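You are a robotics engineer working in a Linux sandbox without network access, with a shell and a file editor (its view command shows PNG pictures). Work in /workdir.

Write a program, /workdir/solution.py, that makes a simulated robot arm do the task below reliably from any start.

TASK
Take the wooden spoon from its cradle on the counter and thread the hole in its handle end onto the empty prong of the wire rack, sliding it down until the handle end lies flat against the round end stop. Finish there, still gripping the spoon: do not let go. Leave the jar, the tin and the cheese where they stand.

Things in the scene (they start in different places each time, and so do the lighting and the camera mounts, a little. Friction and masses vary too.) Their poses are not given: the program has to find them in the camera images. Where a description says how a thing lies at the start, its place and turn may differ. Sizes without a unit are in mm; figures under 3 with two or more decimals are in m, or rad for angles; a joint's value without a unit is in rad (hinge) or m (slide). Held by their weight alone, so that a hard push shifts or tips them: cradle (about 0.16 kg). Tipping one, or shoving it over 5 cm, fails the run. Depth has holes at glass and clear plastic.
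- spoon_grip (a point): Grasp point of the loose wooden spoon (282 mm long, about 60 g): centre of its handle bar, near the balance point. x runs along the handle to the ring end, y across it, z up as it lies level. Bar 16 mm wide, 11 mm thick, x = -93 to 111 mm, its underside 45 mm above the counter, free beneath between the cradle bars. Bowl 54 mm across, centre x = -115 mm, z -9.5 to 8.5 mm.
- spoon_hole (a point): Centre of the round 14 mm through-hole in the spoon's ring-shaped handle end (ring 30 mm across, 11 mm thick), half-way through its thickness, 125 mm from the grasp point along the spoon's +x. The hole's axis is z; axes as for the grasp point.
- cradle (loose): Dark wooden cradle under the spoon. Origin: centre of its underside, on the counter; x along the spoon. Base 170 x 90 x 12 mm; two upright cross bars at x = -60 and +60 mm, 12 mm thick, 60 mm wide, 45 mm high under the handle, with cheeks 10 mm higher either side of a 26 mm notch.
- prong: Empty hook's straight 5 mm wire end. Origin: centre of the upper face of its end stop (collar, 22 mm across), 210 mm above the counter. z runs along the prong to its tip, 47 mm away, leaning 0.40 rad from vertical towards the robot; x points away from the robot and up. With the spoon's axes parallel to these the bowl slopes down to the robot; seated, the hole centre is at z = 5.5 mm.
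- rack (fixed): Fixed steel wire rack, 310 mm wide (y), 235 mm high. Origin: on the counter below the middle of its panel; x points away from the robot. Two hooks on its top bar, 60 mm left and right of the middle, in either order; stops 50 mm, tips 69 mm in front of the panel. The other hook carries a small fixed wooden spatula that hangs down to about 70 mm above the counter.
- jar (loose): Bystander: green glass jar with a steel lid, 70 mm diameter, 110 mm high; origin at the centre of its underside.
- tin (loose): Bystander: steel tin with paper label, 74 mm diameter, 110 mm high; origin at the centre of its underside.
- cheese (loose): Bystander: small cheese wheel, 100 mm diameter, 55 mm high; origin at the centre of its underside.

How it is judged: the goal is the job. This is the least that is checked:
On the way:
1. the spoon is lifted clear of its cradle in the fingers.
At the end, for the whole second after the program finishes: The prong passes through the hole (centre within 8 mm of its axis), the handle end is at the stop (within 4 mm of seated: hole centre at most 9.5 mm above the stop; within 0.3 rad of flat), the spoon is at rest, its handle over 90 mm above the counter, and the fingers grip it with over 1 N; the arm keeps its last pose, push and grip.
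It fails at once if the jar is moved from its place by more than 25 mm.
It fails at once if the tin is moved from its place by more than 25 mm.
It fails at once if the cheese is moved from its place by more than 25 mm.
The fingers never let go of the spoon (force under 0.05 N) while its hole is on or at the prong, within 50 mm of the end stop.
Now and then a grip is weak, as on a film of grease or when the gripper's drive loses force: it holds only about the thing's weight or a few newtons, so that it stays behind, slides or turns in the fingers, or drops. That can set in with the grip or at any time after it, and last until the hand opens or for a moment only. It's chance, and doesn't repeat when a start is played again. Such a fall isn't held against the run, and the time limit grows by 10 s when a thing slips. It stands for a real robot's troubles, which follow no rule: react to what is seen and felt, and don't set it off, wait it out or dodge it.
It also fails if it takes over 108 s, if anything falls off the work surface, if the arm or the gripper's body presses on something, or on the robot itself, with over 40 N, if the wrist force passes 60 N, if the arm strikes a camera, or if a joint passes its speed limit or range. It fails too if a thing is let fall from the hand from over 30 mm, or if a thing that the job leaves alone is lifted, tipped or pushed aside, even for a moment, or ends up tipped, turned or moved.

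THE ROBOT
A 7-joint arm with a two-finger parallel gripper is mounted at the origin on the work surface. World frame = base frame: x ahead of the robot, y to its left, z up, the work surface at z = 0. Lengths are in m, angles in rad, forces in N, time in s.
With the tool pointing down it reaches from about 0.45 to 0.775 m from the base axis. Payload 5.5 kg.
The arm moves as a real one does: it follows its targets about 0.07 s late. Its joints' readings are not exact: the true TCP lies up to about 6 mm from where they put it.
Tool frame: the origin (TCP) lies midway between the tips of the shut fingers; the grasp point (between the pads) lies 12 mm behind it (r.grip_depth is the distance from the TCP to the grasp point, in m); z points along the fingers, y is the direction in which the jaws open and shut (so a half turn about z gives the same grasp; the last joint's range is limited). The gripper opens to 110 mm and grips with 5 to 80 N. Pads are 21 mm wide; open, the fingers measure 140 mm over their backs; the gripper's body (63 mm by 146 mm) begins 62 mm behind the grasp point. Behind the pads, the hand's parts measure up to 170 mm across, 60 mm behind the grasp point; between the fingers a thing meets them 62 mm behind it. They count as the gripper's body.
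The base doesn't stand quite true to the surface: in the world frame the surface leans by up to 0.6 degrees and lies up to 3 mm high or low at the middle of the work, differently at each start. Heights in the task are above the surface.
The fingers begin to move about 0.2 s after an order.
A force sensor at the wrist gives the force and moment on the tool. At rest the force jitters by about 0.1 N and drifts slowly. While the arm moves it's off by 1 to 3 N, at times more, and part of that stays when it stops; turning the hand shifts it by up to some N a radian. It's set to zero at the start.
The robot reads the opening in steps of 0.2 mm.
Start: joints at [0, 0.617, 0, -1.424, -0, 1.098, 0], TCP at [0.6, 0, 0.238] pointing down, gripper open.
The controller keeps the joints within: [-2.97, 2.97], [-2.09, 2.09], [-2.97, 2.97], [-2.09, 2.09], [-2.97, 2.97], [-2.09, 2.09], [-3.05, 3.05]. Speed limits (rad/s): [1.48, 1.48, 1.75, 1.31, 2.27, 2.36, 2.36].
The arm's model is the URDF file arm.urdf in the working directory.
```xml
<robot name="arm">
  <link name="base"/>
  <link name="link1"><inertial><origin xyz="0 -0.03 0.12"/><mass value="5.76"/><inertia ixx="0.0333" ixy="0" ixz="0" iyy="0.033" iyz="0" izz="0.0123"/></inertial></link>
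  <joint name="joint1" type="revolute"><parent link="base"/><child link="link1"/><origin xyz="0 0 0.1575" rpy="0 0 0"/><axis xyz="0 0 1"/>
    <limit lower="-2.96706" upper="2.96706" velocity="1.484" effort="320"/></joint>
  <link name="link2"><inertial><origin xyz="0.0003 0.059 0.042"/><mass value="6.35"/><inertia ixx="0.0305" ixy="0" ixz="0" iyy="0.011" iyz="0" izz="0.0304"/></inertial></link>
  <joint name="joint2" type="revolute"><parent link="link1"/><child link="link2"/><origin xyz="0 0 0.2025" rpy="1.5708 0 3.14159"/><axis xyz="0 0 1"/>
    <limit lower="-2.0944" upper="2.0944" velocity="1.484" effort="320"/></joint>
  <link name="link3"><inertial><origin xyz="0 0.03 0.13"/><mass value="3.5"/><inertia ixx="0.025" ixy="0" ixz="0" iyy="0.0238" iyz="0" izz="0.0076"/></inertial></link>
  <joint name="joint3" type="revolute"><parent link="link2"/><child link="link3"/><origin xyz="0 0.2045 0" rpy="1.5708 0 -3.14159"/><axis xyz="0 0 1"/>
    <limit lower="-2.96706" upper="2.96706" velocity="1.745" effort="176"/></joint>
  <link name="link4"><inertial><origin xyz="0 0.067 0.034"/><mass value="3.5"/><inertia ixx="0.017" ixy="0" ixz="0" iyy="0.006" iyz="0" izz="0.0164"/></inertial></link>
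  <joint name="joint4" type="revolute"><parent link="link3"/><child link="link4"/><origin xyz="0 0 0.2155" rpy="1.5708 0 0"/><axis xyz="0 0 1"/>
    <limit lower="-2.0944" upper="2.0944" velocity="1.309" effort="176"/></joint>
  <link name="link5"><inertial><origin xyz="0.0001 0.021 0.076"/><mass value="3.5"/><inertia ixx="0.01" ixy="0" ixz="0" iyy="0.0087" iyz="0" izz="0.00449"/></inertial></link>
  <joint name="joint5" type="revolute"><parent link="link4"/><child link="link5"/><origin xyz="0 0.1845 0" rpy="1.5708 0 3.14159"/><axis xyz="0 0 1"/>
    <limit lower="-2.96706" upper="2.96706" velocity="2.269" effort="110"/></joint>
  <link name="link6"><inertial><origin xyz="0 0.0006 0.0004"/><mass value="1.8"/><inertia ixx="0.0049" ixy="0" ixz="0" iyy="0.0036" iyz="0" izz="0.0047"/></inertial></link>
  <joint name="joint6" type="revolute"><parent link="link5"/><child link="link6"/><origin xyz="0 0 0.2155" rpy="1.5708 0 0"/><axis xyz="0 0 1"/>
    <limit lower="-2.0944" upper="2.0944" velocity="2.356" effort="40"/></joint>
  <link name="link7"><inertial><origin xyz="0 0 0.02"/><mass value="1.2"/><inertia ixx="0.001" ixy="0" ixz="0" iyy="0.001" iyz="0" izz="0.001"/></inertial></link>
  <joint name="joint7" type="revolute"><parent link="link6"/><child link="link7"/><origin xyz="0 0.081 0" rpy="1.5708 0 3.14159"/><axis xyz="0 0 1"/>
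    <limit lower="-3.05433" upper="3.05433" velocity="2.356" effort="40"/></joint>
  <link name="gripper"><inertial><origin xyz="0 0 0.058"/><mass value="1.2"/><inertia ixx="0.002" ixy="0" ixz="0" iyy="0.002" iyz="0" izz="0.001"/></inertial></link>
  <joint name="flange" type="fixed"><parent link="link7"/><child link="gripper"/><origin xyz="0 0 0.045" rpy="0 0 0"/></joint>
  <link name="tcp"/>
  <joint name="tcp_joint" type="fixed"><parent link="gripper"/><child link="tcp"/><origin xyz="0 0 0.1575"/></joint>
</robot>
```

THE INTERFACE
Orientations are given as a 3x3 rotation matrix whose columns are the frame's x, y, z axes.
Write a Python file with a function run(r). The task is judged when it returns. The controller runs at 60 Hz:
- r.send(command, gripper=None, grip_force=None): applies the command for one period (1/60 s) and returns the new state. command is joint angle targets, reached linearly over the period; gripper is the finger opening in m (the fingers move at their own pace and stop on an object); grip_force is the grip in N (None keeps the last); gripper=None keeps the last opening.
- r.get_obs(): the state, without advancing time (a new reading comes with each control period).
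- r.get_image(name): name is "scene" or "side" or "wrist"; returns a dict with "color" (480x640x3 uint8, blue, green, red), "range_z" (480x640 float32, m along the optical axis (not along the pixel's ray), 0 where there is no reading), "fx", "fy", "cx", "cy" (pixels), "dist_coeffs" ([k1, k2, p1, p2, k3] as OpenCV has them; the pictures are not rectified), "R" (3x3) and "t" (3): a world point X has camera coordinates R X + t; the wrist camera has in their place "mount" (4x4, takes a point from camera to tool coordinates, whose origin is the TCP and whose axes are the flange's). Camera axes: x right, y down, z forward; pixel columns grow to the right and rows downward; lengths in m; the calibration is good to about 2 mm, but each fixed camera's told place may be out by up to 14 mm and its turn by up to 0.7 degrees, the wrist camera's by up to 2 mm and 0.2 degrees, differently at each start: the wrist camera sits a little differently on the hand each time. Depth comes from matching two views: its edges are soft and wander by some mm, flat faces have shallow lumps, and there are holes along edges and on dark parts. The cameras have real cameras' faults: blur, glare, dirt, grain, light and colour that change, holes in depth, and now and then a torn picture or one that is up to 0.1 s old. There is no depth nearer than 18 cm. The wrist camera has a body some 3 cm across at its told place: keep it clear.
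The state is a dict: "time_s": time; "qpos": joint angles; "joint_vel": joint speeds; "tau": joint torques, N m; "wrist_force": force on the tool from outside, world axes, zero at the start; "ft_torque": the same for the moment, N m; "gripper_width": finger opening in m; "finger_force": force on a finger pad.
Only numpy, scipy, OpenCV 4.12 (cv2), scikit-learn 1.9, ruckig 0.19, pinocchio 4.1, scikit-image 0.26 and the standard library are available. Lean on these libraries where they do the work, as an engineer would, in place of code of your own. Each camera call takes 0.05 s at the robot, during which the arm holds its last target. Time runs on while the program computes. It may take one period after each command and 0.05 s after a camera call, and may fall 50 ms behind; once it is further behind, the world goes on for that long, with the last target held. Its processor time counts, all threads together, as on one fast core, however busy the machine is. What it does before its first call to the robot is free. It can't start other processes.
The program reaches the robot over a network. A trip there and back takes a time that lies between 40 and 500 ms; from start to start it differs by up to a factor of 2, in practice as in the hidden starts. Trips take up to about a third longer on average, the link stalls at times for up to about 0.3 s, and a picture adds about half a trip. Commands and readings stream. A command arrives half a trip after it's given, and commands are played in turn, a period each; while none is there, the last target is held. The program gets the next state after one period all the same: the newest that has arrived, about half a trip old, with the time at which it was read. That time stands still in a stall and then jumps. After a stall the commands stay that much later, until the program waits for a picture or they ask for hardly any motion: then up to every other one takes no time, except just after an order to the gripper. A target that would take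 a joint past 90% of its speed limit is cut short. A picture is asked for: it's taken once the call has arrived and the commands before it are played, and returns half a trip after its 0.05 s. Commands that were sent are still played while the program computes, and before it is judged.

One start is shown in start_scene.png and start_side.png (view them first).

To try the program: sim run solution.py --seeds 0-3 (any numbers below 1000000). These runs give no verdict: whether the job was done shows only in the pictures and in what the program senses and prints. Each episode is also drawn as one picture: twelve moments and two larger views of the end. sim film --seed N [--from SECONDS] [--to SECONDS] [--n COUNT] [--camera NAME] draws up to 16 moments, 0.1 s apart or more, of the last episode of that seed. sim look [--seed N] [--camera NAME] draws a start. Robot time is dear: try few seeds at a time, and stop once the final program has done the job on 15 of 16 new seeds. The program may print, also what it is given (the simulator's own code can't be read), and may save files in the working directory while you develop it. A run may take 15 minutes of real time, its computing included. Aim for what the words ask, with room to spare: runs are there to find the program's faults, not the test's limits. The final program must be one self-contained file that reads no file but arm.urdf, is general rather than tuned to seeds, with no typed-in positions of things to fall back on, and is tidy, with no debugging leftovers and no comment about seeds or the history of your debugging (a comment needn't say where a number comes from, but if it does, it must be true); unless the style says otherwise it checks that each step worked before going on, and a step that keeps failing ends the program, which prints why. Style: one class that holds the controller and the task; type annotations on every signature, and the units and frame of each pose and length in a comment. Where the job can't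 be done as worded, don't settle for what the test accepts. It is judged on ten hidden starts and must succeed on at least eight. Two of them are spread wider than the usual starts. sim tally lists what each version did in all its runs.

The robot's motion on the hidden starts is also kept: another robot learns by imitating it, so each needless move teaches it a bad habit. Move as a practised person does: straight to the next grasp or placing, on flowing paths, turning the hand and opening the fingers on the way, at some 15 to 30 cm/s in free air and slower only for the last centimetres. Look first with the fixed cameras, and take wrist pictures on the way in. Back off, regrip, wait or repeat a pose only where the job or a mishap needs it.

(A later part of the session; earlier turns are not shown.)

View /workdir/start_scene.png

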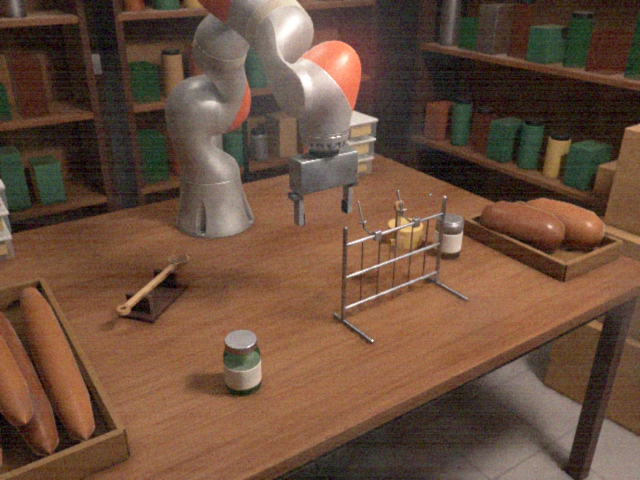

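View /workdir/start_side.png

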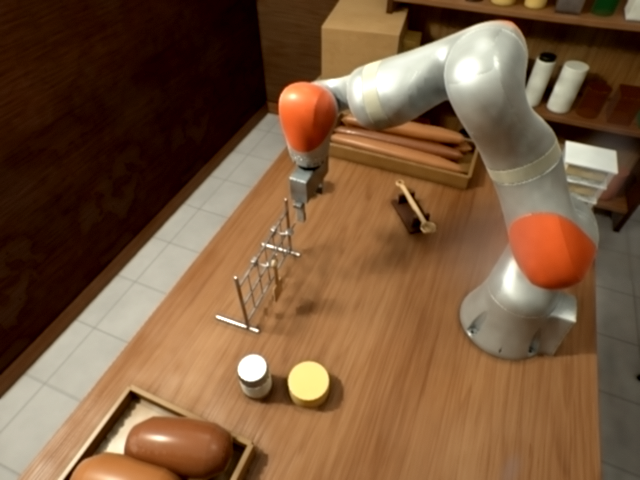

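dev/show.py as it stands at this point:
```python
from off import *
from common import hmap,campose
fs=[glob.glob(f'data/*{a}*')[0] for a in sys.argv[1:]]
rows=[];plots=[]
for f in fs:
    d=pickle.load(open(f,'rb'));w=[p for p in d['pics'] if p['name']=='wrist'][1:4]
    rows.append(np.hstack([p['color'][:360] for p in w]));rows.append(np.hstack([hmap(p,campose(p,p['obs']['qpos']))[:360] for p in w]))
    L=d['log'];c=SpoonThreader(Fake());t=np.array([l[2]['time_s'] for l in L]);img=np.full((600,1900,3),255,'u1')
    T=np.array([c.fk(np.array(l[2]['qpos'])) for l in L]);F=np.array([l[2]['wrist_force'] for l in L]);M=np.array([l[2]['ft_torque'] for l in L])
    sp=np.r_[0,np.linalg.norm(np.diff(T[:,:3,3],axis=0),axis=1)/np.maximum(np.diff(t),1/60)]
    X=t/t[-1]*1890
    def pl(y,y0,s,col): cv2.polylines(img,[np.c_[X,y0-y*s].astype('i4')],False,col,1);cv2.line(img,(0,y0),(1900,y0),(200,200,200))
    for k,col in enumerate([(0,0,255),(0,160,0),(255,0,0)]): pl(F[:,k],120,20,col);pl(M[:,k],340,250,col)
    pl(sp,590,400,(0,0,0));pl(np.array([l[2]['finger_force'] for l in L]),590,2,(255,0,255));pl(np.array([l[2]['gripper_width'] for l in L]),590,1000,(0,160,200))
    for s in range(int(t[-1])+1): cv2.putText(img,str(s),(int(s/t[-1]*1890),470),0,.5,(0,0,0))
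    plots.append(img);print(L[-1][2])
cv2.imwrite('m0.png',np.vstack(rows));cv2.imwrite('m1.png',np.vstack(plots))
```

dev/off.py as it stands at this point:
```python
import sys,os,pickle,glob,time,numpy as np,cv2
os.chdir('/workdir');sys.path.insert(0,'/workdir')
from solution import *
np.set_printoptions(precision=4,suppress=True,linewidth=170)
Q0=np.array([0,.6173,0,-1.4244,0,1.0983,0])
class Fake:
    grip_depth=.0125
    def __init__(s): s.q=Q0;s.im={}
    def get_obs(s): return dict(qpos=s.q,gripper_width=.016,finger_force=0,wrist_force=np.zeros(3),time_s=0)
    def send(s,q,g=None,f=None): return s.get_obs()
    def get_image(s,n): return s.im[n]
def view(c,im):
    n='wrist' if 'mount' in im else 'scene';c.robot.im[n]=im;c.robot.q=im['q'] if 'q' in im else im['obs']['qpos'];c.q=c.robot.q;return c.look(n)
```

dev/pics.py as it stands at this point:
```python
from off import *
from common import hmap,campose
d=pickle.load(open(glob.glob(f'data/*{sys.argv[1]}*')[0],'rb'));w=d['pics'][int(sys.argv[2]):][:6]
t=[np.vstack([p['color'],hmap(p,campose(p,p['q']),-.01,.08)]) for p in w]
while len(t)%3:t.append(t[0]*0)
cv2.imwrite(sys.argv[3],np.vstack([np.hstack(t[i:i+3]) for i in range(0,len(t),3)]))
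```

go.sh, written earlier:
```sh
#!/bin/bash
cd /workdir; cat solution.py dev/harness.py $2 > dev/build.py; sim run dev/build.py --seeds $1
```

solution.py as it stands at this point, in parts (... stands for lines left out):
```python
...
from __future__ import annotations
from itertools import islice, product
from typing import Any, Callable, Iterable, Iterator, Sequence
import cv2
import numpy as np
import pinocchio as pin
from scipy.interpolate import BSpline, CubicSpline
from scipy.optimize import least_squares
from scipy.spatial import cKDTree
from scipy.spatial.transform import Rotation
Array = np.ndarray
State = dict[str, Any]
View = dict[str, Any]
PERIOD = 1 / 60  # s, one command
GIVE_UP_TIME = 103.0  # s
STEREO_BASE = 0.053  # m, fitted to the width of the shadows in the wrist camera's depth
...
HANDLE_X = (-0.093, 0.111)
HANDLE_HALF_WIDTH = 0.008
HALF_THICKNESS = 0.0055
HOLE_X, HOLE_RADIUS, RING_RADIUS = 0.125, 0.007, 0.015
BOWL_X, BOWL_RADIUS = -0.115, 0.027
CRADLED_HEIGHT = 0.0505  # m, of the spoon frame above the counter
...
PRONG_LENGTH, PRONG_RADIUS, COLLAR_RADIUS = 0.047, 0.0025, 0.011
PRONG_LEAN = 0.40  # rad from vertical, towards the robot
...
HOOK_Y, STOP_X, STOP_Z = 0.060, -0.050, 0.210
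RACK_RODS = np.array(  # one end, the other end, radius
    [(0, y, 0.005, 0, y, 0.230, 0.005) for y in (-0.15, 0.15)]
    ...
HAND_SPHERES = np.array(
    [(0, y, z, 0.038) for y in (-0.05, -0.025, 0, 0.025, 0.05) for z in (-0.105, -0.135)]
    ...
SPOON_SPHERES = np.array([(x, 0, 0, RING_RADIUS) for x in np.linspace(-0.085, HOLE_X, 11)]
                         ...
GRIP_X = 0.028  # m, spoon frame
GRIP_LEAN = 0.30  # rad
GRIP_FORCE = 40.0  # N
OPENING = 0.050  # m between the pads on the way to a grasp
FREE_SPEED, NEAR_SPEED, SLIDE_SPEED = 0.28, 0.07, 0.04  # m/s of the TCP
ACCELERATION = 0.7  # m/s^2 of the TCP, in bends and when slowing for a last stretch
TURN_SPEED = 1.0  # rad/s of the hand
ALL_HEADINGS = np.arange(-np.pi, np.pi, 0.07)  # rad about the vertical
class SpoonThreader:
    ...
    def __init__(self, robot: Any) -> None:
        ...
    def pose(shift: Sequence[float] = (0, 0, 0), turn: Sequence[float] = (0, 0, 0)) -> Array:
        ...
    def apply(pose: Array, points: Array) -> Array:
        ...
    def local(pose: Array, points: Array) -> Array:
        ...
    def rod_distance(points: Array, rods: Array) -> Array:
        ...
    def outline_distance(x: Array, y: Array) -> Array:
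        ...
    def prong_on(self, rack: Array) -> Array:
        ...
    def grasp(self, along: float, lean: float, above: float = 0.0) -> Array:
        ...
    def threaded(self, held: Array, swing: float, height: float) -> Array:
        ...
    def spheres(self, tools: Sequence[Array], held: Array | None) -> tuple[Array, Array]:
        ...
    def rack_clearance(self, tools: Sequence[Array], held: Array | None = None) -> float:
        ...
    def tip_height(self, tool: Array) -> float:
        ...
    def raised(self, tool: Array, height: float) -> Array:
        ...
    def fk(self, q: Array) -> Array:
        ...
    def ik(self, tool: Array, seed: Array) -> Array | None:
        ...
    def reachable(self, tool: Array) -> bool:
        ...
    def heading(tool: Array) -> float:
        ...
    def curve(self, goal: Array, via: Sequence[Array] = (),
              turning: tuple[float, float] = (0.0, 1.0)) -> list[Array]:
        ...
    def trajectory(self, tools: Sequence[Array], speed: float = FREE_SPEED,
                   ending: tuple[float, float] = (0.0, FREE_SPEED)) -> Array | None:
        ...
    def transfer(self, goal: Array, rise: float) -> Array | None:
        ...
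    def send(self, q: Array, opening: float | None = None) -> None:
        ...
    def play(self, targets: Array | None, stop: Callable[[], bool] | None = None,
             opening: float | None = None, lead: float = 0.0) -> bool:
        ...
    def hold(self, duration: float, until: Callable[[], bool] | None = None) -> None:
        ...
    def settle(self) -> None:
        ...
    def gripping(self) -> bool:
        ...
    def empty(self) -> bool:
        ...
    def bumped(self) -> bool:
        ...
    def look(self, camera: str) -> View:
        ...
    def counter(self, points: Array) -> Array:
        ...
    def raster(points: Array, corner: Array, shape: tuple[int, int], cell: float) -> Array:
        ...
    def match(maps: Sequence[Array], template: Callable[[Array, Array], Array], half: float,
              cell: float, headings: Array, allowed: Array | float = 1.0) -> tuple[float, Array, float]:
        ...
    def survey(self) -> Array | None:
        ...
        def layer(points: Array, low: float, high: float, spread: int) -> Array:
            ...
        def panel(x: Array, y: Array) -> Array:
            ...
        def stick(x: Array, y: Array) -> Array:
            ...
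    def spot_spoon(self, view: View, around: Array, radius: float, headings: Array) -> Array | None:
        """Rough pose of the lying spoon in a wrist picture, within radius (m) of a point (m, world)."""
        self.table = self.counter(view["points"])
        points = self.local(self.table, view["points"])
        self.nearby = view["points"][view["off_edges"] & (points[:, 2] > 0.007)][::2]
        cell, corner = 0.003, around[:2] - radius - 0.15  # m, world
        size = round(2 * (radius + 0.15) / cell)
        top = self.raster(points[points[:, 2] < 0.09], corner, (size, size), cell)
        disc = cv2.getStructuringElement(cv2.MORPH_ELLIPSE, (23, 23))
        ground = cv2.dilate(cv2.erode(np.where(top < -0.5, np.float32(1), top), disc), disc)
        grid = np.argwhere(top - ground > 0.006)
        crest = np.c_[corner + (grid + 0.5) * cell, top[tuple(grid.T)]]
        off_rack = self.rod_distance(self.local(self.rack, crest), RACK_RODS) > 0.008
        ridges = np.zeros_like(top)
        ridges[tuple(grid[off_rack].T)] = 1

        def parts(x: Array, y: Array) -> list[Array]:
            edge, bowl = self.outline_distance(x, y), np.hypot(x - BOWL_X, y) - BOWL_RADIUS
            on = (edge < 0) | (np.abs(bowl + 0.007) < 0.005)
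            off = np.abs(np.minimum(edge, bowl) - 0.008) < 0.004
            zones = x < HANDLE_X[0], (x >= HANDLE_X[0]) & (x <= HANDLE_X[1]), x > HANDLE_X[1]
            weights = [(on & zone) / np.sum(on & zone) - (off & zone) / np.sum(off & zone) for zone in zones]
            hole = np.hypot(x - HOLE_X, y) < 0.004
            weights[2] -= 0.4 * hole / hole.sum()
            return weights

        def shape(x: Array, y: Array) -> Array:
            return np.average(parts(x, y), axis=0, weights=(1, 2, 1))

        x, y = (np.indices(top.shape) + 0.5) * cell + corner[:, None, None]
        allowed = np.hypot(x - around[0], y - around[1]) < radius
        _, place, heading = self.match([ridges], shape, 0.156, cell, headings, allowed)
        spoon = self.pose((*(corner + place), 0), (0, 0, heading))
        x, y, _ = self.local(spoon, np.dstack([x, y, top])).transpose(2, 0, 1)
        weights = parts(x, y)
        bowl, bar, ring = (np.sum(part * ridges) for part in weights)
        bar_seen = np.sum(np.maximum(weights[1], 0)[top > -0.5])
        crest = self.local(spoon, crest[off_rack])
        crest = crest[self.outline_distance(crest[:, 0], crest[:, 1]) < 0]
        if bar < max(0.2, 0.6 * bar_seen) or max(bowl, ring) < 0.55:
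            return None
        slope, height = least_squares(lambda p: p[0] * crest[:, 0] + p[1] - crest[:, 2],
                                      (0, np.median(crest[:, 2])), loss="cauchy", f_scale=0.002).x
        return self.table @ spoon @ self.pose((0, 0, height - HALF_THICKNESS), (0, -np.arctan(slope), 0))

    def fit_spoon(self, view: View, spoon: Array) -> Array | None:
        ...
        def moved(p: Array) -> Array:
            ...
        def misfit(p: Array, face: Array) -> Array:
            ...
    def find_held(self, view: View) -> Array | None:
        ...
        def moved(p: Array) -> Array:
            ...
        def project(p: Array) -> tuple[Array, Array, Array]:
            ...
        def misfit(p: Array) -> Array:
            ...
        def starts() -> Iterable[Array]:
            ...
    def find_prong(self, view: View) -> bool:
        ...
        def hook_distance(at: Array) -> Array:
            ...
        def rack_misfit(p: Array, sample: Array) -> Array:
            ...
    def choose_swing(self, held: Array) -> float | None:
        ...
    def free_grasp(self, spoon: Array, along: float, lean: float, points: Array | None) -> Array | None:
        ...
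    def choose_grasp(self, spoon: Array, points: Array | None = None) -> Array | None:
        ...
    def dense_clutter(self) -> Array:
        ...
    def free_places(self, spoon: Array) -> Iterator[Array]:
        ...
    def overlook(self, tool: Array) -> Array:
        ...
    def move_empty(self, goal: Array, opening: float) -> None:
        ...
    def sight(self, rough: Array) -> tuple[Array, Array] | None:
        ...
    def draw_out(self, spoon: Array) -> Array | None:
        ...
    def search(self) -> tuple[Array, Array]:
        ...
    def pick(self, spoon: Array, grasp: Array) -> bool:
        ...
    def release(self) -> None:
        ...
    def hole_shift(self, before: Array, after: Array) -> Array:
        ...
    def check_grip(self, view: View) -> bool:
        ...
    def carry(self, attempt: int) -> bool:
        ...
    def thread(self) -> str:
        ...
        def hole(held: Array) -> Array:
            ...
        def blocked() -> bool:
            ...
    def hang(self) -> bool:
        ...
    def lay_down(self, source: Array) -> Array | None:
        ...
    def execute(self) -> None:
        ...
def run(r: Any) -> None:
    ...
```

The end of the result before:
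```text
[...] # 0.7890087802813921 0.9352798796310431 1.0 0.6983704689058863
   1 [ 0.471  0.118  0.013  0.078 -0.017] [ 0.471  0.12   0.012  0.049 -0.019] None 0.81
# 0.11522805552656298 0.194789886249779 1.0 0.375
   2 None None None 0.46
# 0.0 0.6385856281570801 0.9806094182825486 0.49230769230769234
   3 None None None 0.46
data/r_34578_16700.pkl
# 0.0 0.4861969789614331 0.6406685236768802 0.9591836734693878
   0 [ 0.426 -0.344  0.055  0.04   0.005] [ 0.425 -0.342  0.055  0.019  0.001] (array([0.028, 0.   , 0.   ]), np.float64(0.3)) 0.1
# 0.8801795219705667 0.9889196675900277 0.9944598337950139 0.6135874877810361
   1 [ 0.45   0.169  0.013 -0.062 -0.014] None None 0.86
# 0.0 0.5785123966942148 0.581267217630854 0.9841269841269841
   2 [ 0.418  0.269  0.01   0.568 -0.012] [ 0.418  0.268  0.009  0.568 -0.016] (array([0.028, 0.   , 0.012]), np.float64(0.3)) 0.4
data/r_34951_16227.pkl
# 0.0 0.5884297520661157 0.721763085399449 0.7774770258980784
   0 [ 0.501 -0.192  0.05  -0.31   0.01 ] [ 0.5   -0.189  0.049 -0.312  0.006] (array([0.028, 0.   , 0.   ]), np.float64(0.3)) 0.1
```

```bash
cd /workdir; sed -i 's/0.6 \* bar_seen/0.53 * bar_seen/' solution.py; dev/go.sh 100-107 | grep -v drawn
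```

```text
seed 100: ran (15.37 s, 0.44 s of it while the program computed)
  peaks (forces smoothed over 0.04 s; joint_speed as a share of its limit): {'wrist_N': 2.99, 'joint_speed': 0.55}
  printed:
      1.04 survey (array([ 0.519, -0.231,  0.05 , -0.66 , -0.   ]), array([ 0.627,  0.165,  0.   , -0.08 , -0.   ]), 0.06)
      4.04 fit_spoon [ 0.518 -0.235  0.053 -0.63   0.001]
      6.01 pick (True, array([0.028, 0.   , 0.   ]), 0.3)
      9.79 find_held (array([ 0.1, -0.1,  0.4]), 0.023)
      9.79 find_prong (True, array([0.5741, 0.2308, 0.2118]), 0.0)
     13.88 find_held (array([ 0.2, -0.1,  0.5]), 0.025)
     13.88 thread ('seated', array([-1.4,  0. ,  1.2]), np.float64(0.0045))
    DONE
    saved r_34394_16996
seed 101: ran (22.62 s, 0.71 s of it while the program computed)
  peaks (forces smoothed over 0.04 s; joint_speed as a share of its limit): {'wrist_N': 3.03, 'joint_speed': 0.55}
  printed:
      1.14 survey (array([ 0.441, -0.375,  0.05 , -0.45 , -0.   ]), array([0.657, 0.105, 0.   , 0.08 , 0.   ]), 0.06)
      4.66 fit_spoon [ 0.443 -0.367  0.052 -0.446  0.017]
      6.72 pick (True, array([0.028, 0.   , 0.   ]), 0.3)
    The spoon needs a new grip.
      8.86 lay_down [ 0.443 -0.367  0.052 -0.446  0.017]
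     10.88 fit_spoon [ 0.444 -0.367  0.052 -0.444  0.018]
     12.92 pick (True, array([0.028, 0.   , 0.   ]), 0.3)
     16.91 find_held (array([-0.4, -0.3,  0. ]), 0.029)
     16.91 find_prong (True, array([0.6049, 0.1663, 0.2119]), 0.0)
     21.03 find_held (array([-0.3, -0.1,  0. ]), 0.029)
     21.03 thread ('seated', array([-1.2, -0.2,  0.5]), np.float64(0.0045))
    DONE
    saved r_34373_17002
seed 102: ran (15.37 s, 0.49 s of it while the program computed)
  peaks (forces smoothed over 0.04 s; joint_speed as a share of its limit): {'wrist_N': 2.93, 'joint_speed': 0.42}
  printed:
      1.21 survey (array([ 0.381, -0.231,  0.05 , -0.1  , -0.   ]), array([ 0.639, -0.051,  0.   , -0.12 , -0.   ]), 0.06)
      4.29 fit_spoon [ 0.39  -0.221  0.047 -0.083  0.004]
      6.37 pick (True, array([0.028, 0.   , 0.   ]), 0.3)
      9.65 find_held (array([-0.3,  0.1,  0.1]), 0.025)
      9.65 find_prong (True, array([0.6119, 0.0211, 0.2108]), 0.0)
     13.86 find_held (array([-0.1, -0. ,  0.5]), 0.032)
     13.86 thread ('seated', array([-1.6,  0.2,  1.7]), np.float64(0.0045))
    DONE
    saved r_32232_16994
seed 103: ran (13.73 s, 0.47 s of it while the program computed)
  peaks (forces smoothed over 0.04 s; joint_speed as a share of its limit): {'wrist_N': 2.91, 'joint_speed': 0.43}
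  printed:
      0.79 survey (array([ 0.507, -0.339,  0.05 ,  0.6  ,  0.   ]), array([0.615, 0.009, 0.   , 0.08 , 0.   ]), -0.06)
      3.68 fit_spoon [ 0.527 -0.336  0.05   0.607  0.009]
      5.52 pick (True, array([0.028, 0.   , 0.   ]), 0.3)
      8.47 find_held (array([-0.7, -1.2, -0.1]), 0.027)
      8.47 find_prong (True, array([ 0.5828, -0.0618,  0.211 ]), 0.0)
     12.30 find_held (array([-0.5, -0. ,  0.1]), 0.032)
     12.30 thread ('seated', array([-1.2,  0. ,  0.8]), np.float64(0.0045))
    DONE
    saved r_32697_16993
seed 104: ran (15.52 s, 0.61 s of it while the program computed)
  peaks (forces smoothed over 0.04 s; joint_speed as a share of its limit): {'wrist_N': 3.06, 'joint_speed': 0.43}
  printed:
      1.13 survey (array([ 0.429, -0.249,  0.05 , -0.66 , -0.   ]), array([0.675, 0.159, 0.   , 0.   , 0.   ]), -0.06)
      4.35 fit_spoon [ 0.446 -0.256  0.051 -0.633 -0.001]
      6.31 pick (True, array([0.028, 0.   , 0.   ]), 0.3)
      9.80 find_held (array([-0.3,  0.4,  0.3]), 0.022)
      9.80 find_prong (True, array([0.6359, 0.098 , 0.2124]), 0.0)
     13.93 find_held (array([ 0.1, -0. ,  1. ]), 0.032)
     13.93 thread ('seated', array([-2.1, -0.1,  2.1]), np.float64(0.0045))
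    DONE
    saved r_31093_17016
seed 105: ran (16.0 s, 0.38 s of it while the program computed)
  peaks (forces smoothed over 0.04 s; joint_speed as a share of its limit): {'wrist_N': 3.91, 'joint_speed': 0.53}
  printed:
      1.37 survey (array([ 0.507, -0.267,  0.05 , -0.24 , -0.   ]), array([0.609, 0.015, 0.   , 0.04 , 0.   ]), -0.06)
      4.62 fit_spoon [ 0.533 -0.269  0.056 -0.259  0.002]
      6.67 pick (True, array([0.028, 0.   , 0.   ]), 0.3)
      9.88 find_held (array([-0.2, -2. ,  0.3]), 0.02)
      9.88 find_prong (True, array([ 0.589 , -0.0535,  0.2155]), 0.0)
     14.45 find_held (array([ 0.1, -0.1,  0.8]), 0.026)
     14.45 thread ('seated', array([-2.1, -0.2,  1.9]), np.float64(0.0045))
    DONE
    saved r_33078_17018
seed 106: ran (17.08 s, 0.53 s of it while the program computed)
  peaks (forces smoothed over 0.04 s; joint_speed as a share of its limit): {'wrist_N': 5.72, 'joint_speed': 0.34}
  printed:
      1.19 survey (array([ 0.453, -0.213,  0.05 , -0.1  , -0.   ]), array([ 0.699,  0.081,  0.   , -0.2  , -0.   ]), -0.06)
      4.27 fit_spoon [ 0.461 -0.209  0.05  -0.13   0.011]
      6.33 pick (True, array([0.028, 0.   , 0.   ]), 0.3)
     10.58 find_held (array([-0.8, -0.6,  6.2]), 0.089)
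     11.40 find_held (array([-0.8, -0.7,  6.2]), 0.088)
     11.40 find_prong (True, array([0.6477, 0.0325, 0.2135]), 0.0)
     15.57 find_held (array([ 0.3, -0. ,  0.9]), 0.015)
     15.57 thread ('seated', array([-2.2,  0.2,  2.6]), np.float64(0.0045))
    DONE
    saved r_31556_17020
seed 107: ran (14.25 s, 0.52 s of it while the program computed)
  peaks (forces smoothed over 0.04 s; joint_speed as a share of its limit): {'wrist_N': 3.39, 'joint_speed': 0.43}
  printed:
      0.79 survey (array([ 0.429, -0.267,  0.05 , -0.73 , -0.   ]), array([0.651, 0.159, 0.   , 0.08 , 0.   ]), -0.06)
      3.80 fit_spoon [ 0.426 -0.263  0.051 -0.728  0.009]
      5.71 pick (True, array([0.028, 0.   , 0.   ]), 0.3)
      8.98 find_held (array([-0.3, -0.6,  1.1]), 0.033)
      8.98 find_prong (True, array([0.6074, 0.097 , 0.2108]), 0.0)
     12.82 find_held (array([-0.1, -0.1,  1.7]), 0.04)
     12.82 thread ('seated', array([-2.1, -0. ,  2.7]), np.float64(0.0045))
    DONE
    saved r_32289_17024
8 run
```

```bash
cd /workdir/dev; python show.py 34373_17002 31556_17020 2>&1 | tail -1 | cut -c1-100; cat > ends.py <<'E'
import cv2,numpy as np,sys,glob
fs=sys.argv[1:];t=[]
for f in fs:
    i=cv2.imread(f)[675:];a=np.hstack([i[0:225,180:420],cv2.resize(i[110:400,740:1100],(279,225))]);cv2.putText(a,f.split('_')[-1][:-4],(5,215),0,.7,(255,255,255),2);t.append(a)
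while len(t)%4:t.append(t[0]*0)
cv2.imwrite('/workdir/m.png',np.vstack([np.hstack(t[i:i+4]) for i in range(0,len(t),4)]))
E
python ends.py ../pics/film_*_10[0-7].png
```

View /workdir/m.png

View /workdir/m1.png

```text
{'time_s': 14.9, 'qpos': array([ 0.0831,  0.6136,  0.    , -1.636 ,  0.0107,  0.8664,  0.2427]), 'jo
```

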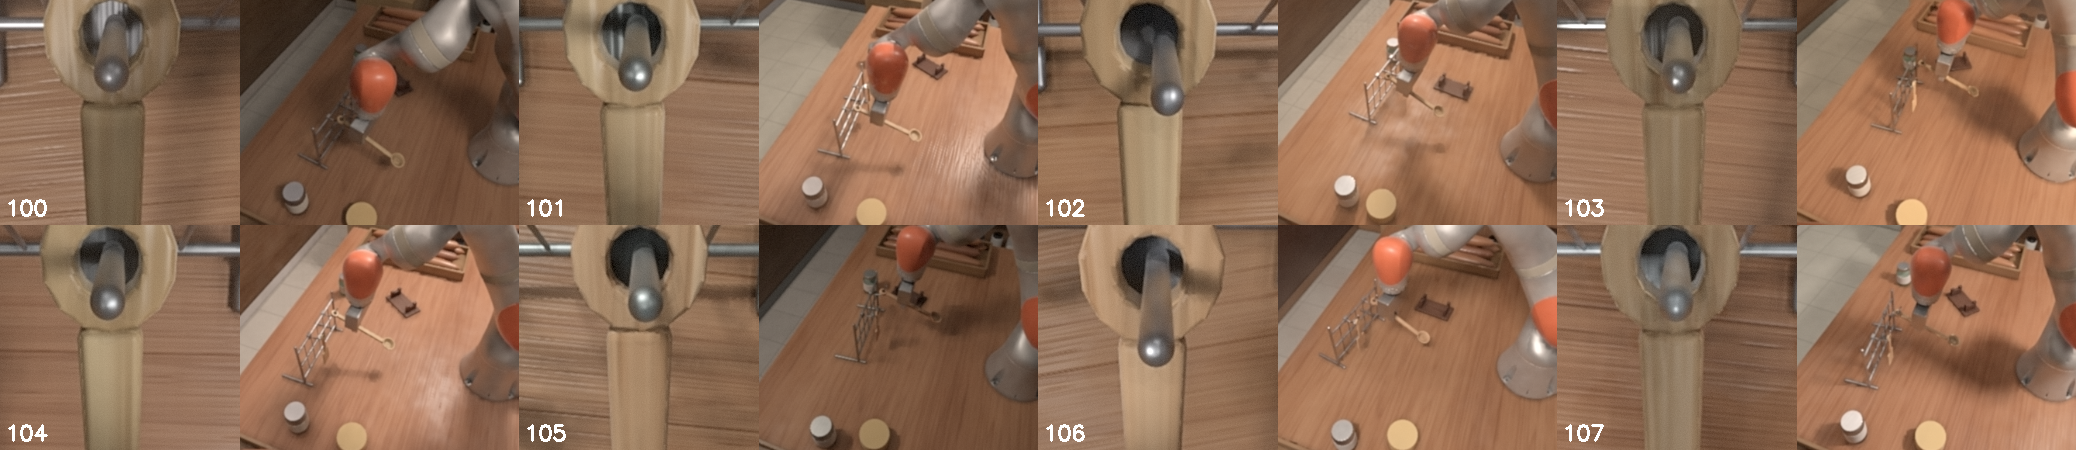

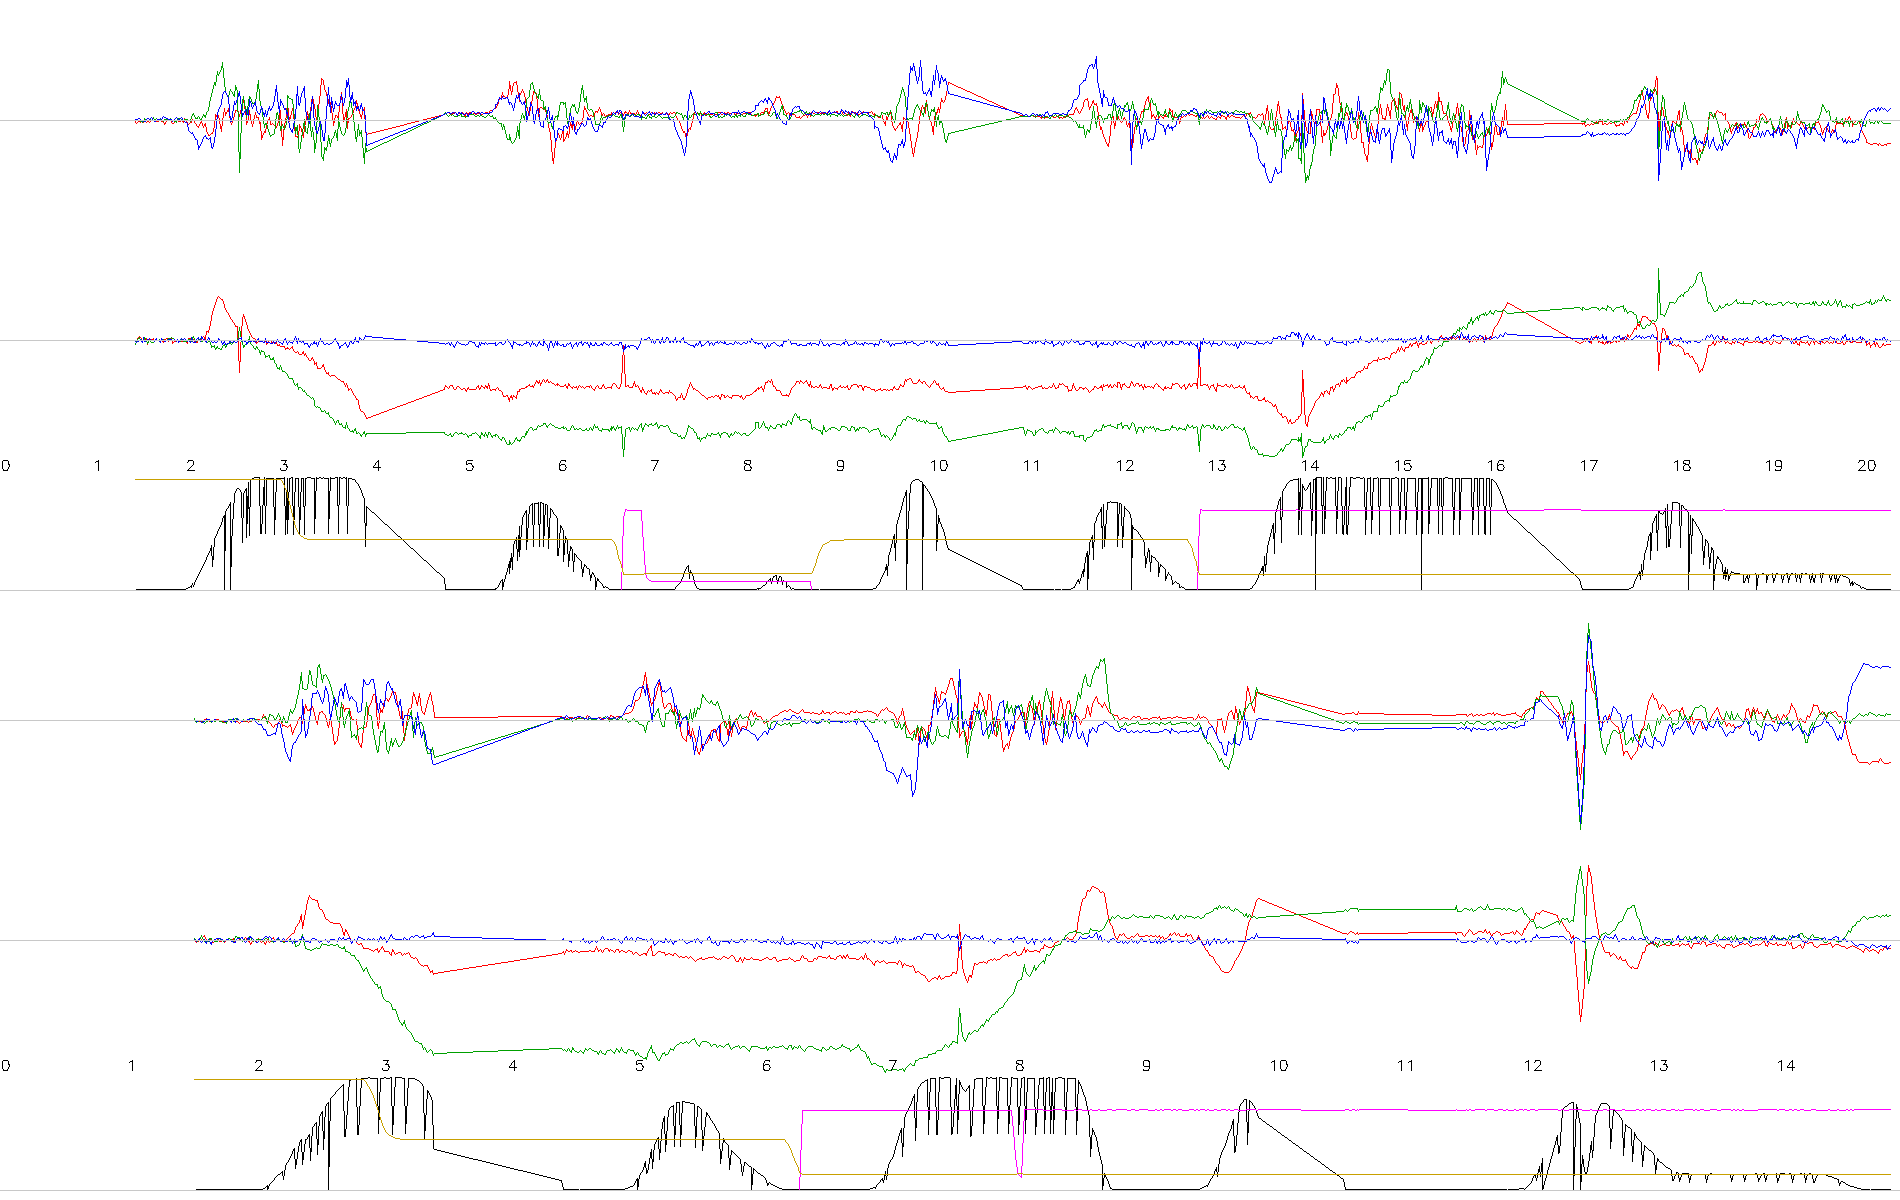

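```bash
cd /workdir/dev; cat > t10.py <<'E'
from off import *
t=[]
for f in sorted(glob.glob('data/r_*'),key=os.path.getmtime):
    d=pickle.load(open(f,'rb'));p=d['pics'][-1]
    if p['held'] is None or 'q' not in p: continue
    c=SpoonThreader(Fake());v=view(c,p);im=p['color'].copy();im=cv2.resize(im[:170,220:420],None,fx=2,fy=2,interpolation=cv2.INTER_CUBIC)
    im=np.clip(im*(150/im.mean()),0,255).astype('u1')
    def pr(X,col):
        px=cv2.projectPoints(c.local(v['pose'],X),np.zeros(3),np.zeros(3),v['matrix'],v['dist_coeffs'])[0][:,0]
        cv2.polylines(im,[((px-(220,0)+.5)*2).astype('i4')],True,col,1)
    a=np.linspace(0,6.28,30);C=lambda r,z,x=0:np.c_[x+r*np.cos(a),r*np.sin(a),np.full(30,z)]
    pr(c.apply(d['prong'],C(.0025,.0465)),(0,0,255));pr(c.apply(d['prong'],C(.0025,0)),(0,255,255));pr(c.apply(c.fk(c.q)@p['held'],C(.007,.0055,.125)),(0,255,0))
    cv2.putText(im,f[7:18],(5,330),0,.6,(255,255,255),2);t.append(im)
t=t[-int(sys.argv[1]):]
while len(t)%5:t.append(t[0]*0)
cv2.imwrite('m.png',np.vstack([np.hstack(t[i:i+5]) for i in range(0,len(t),5)]))
E
python t10.py 20; python pics.py 32232_16994 2 m0.png
```

View /workdir/m.png

View /workdir/m0.png

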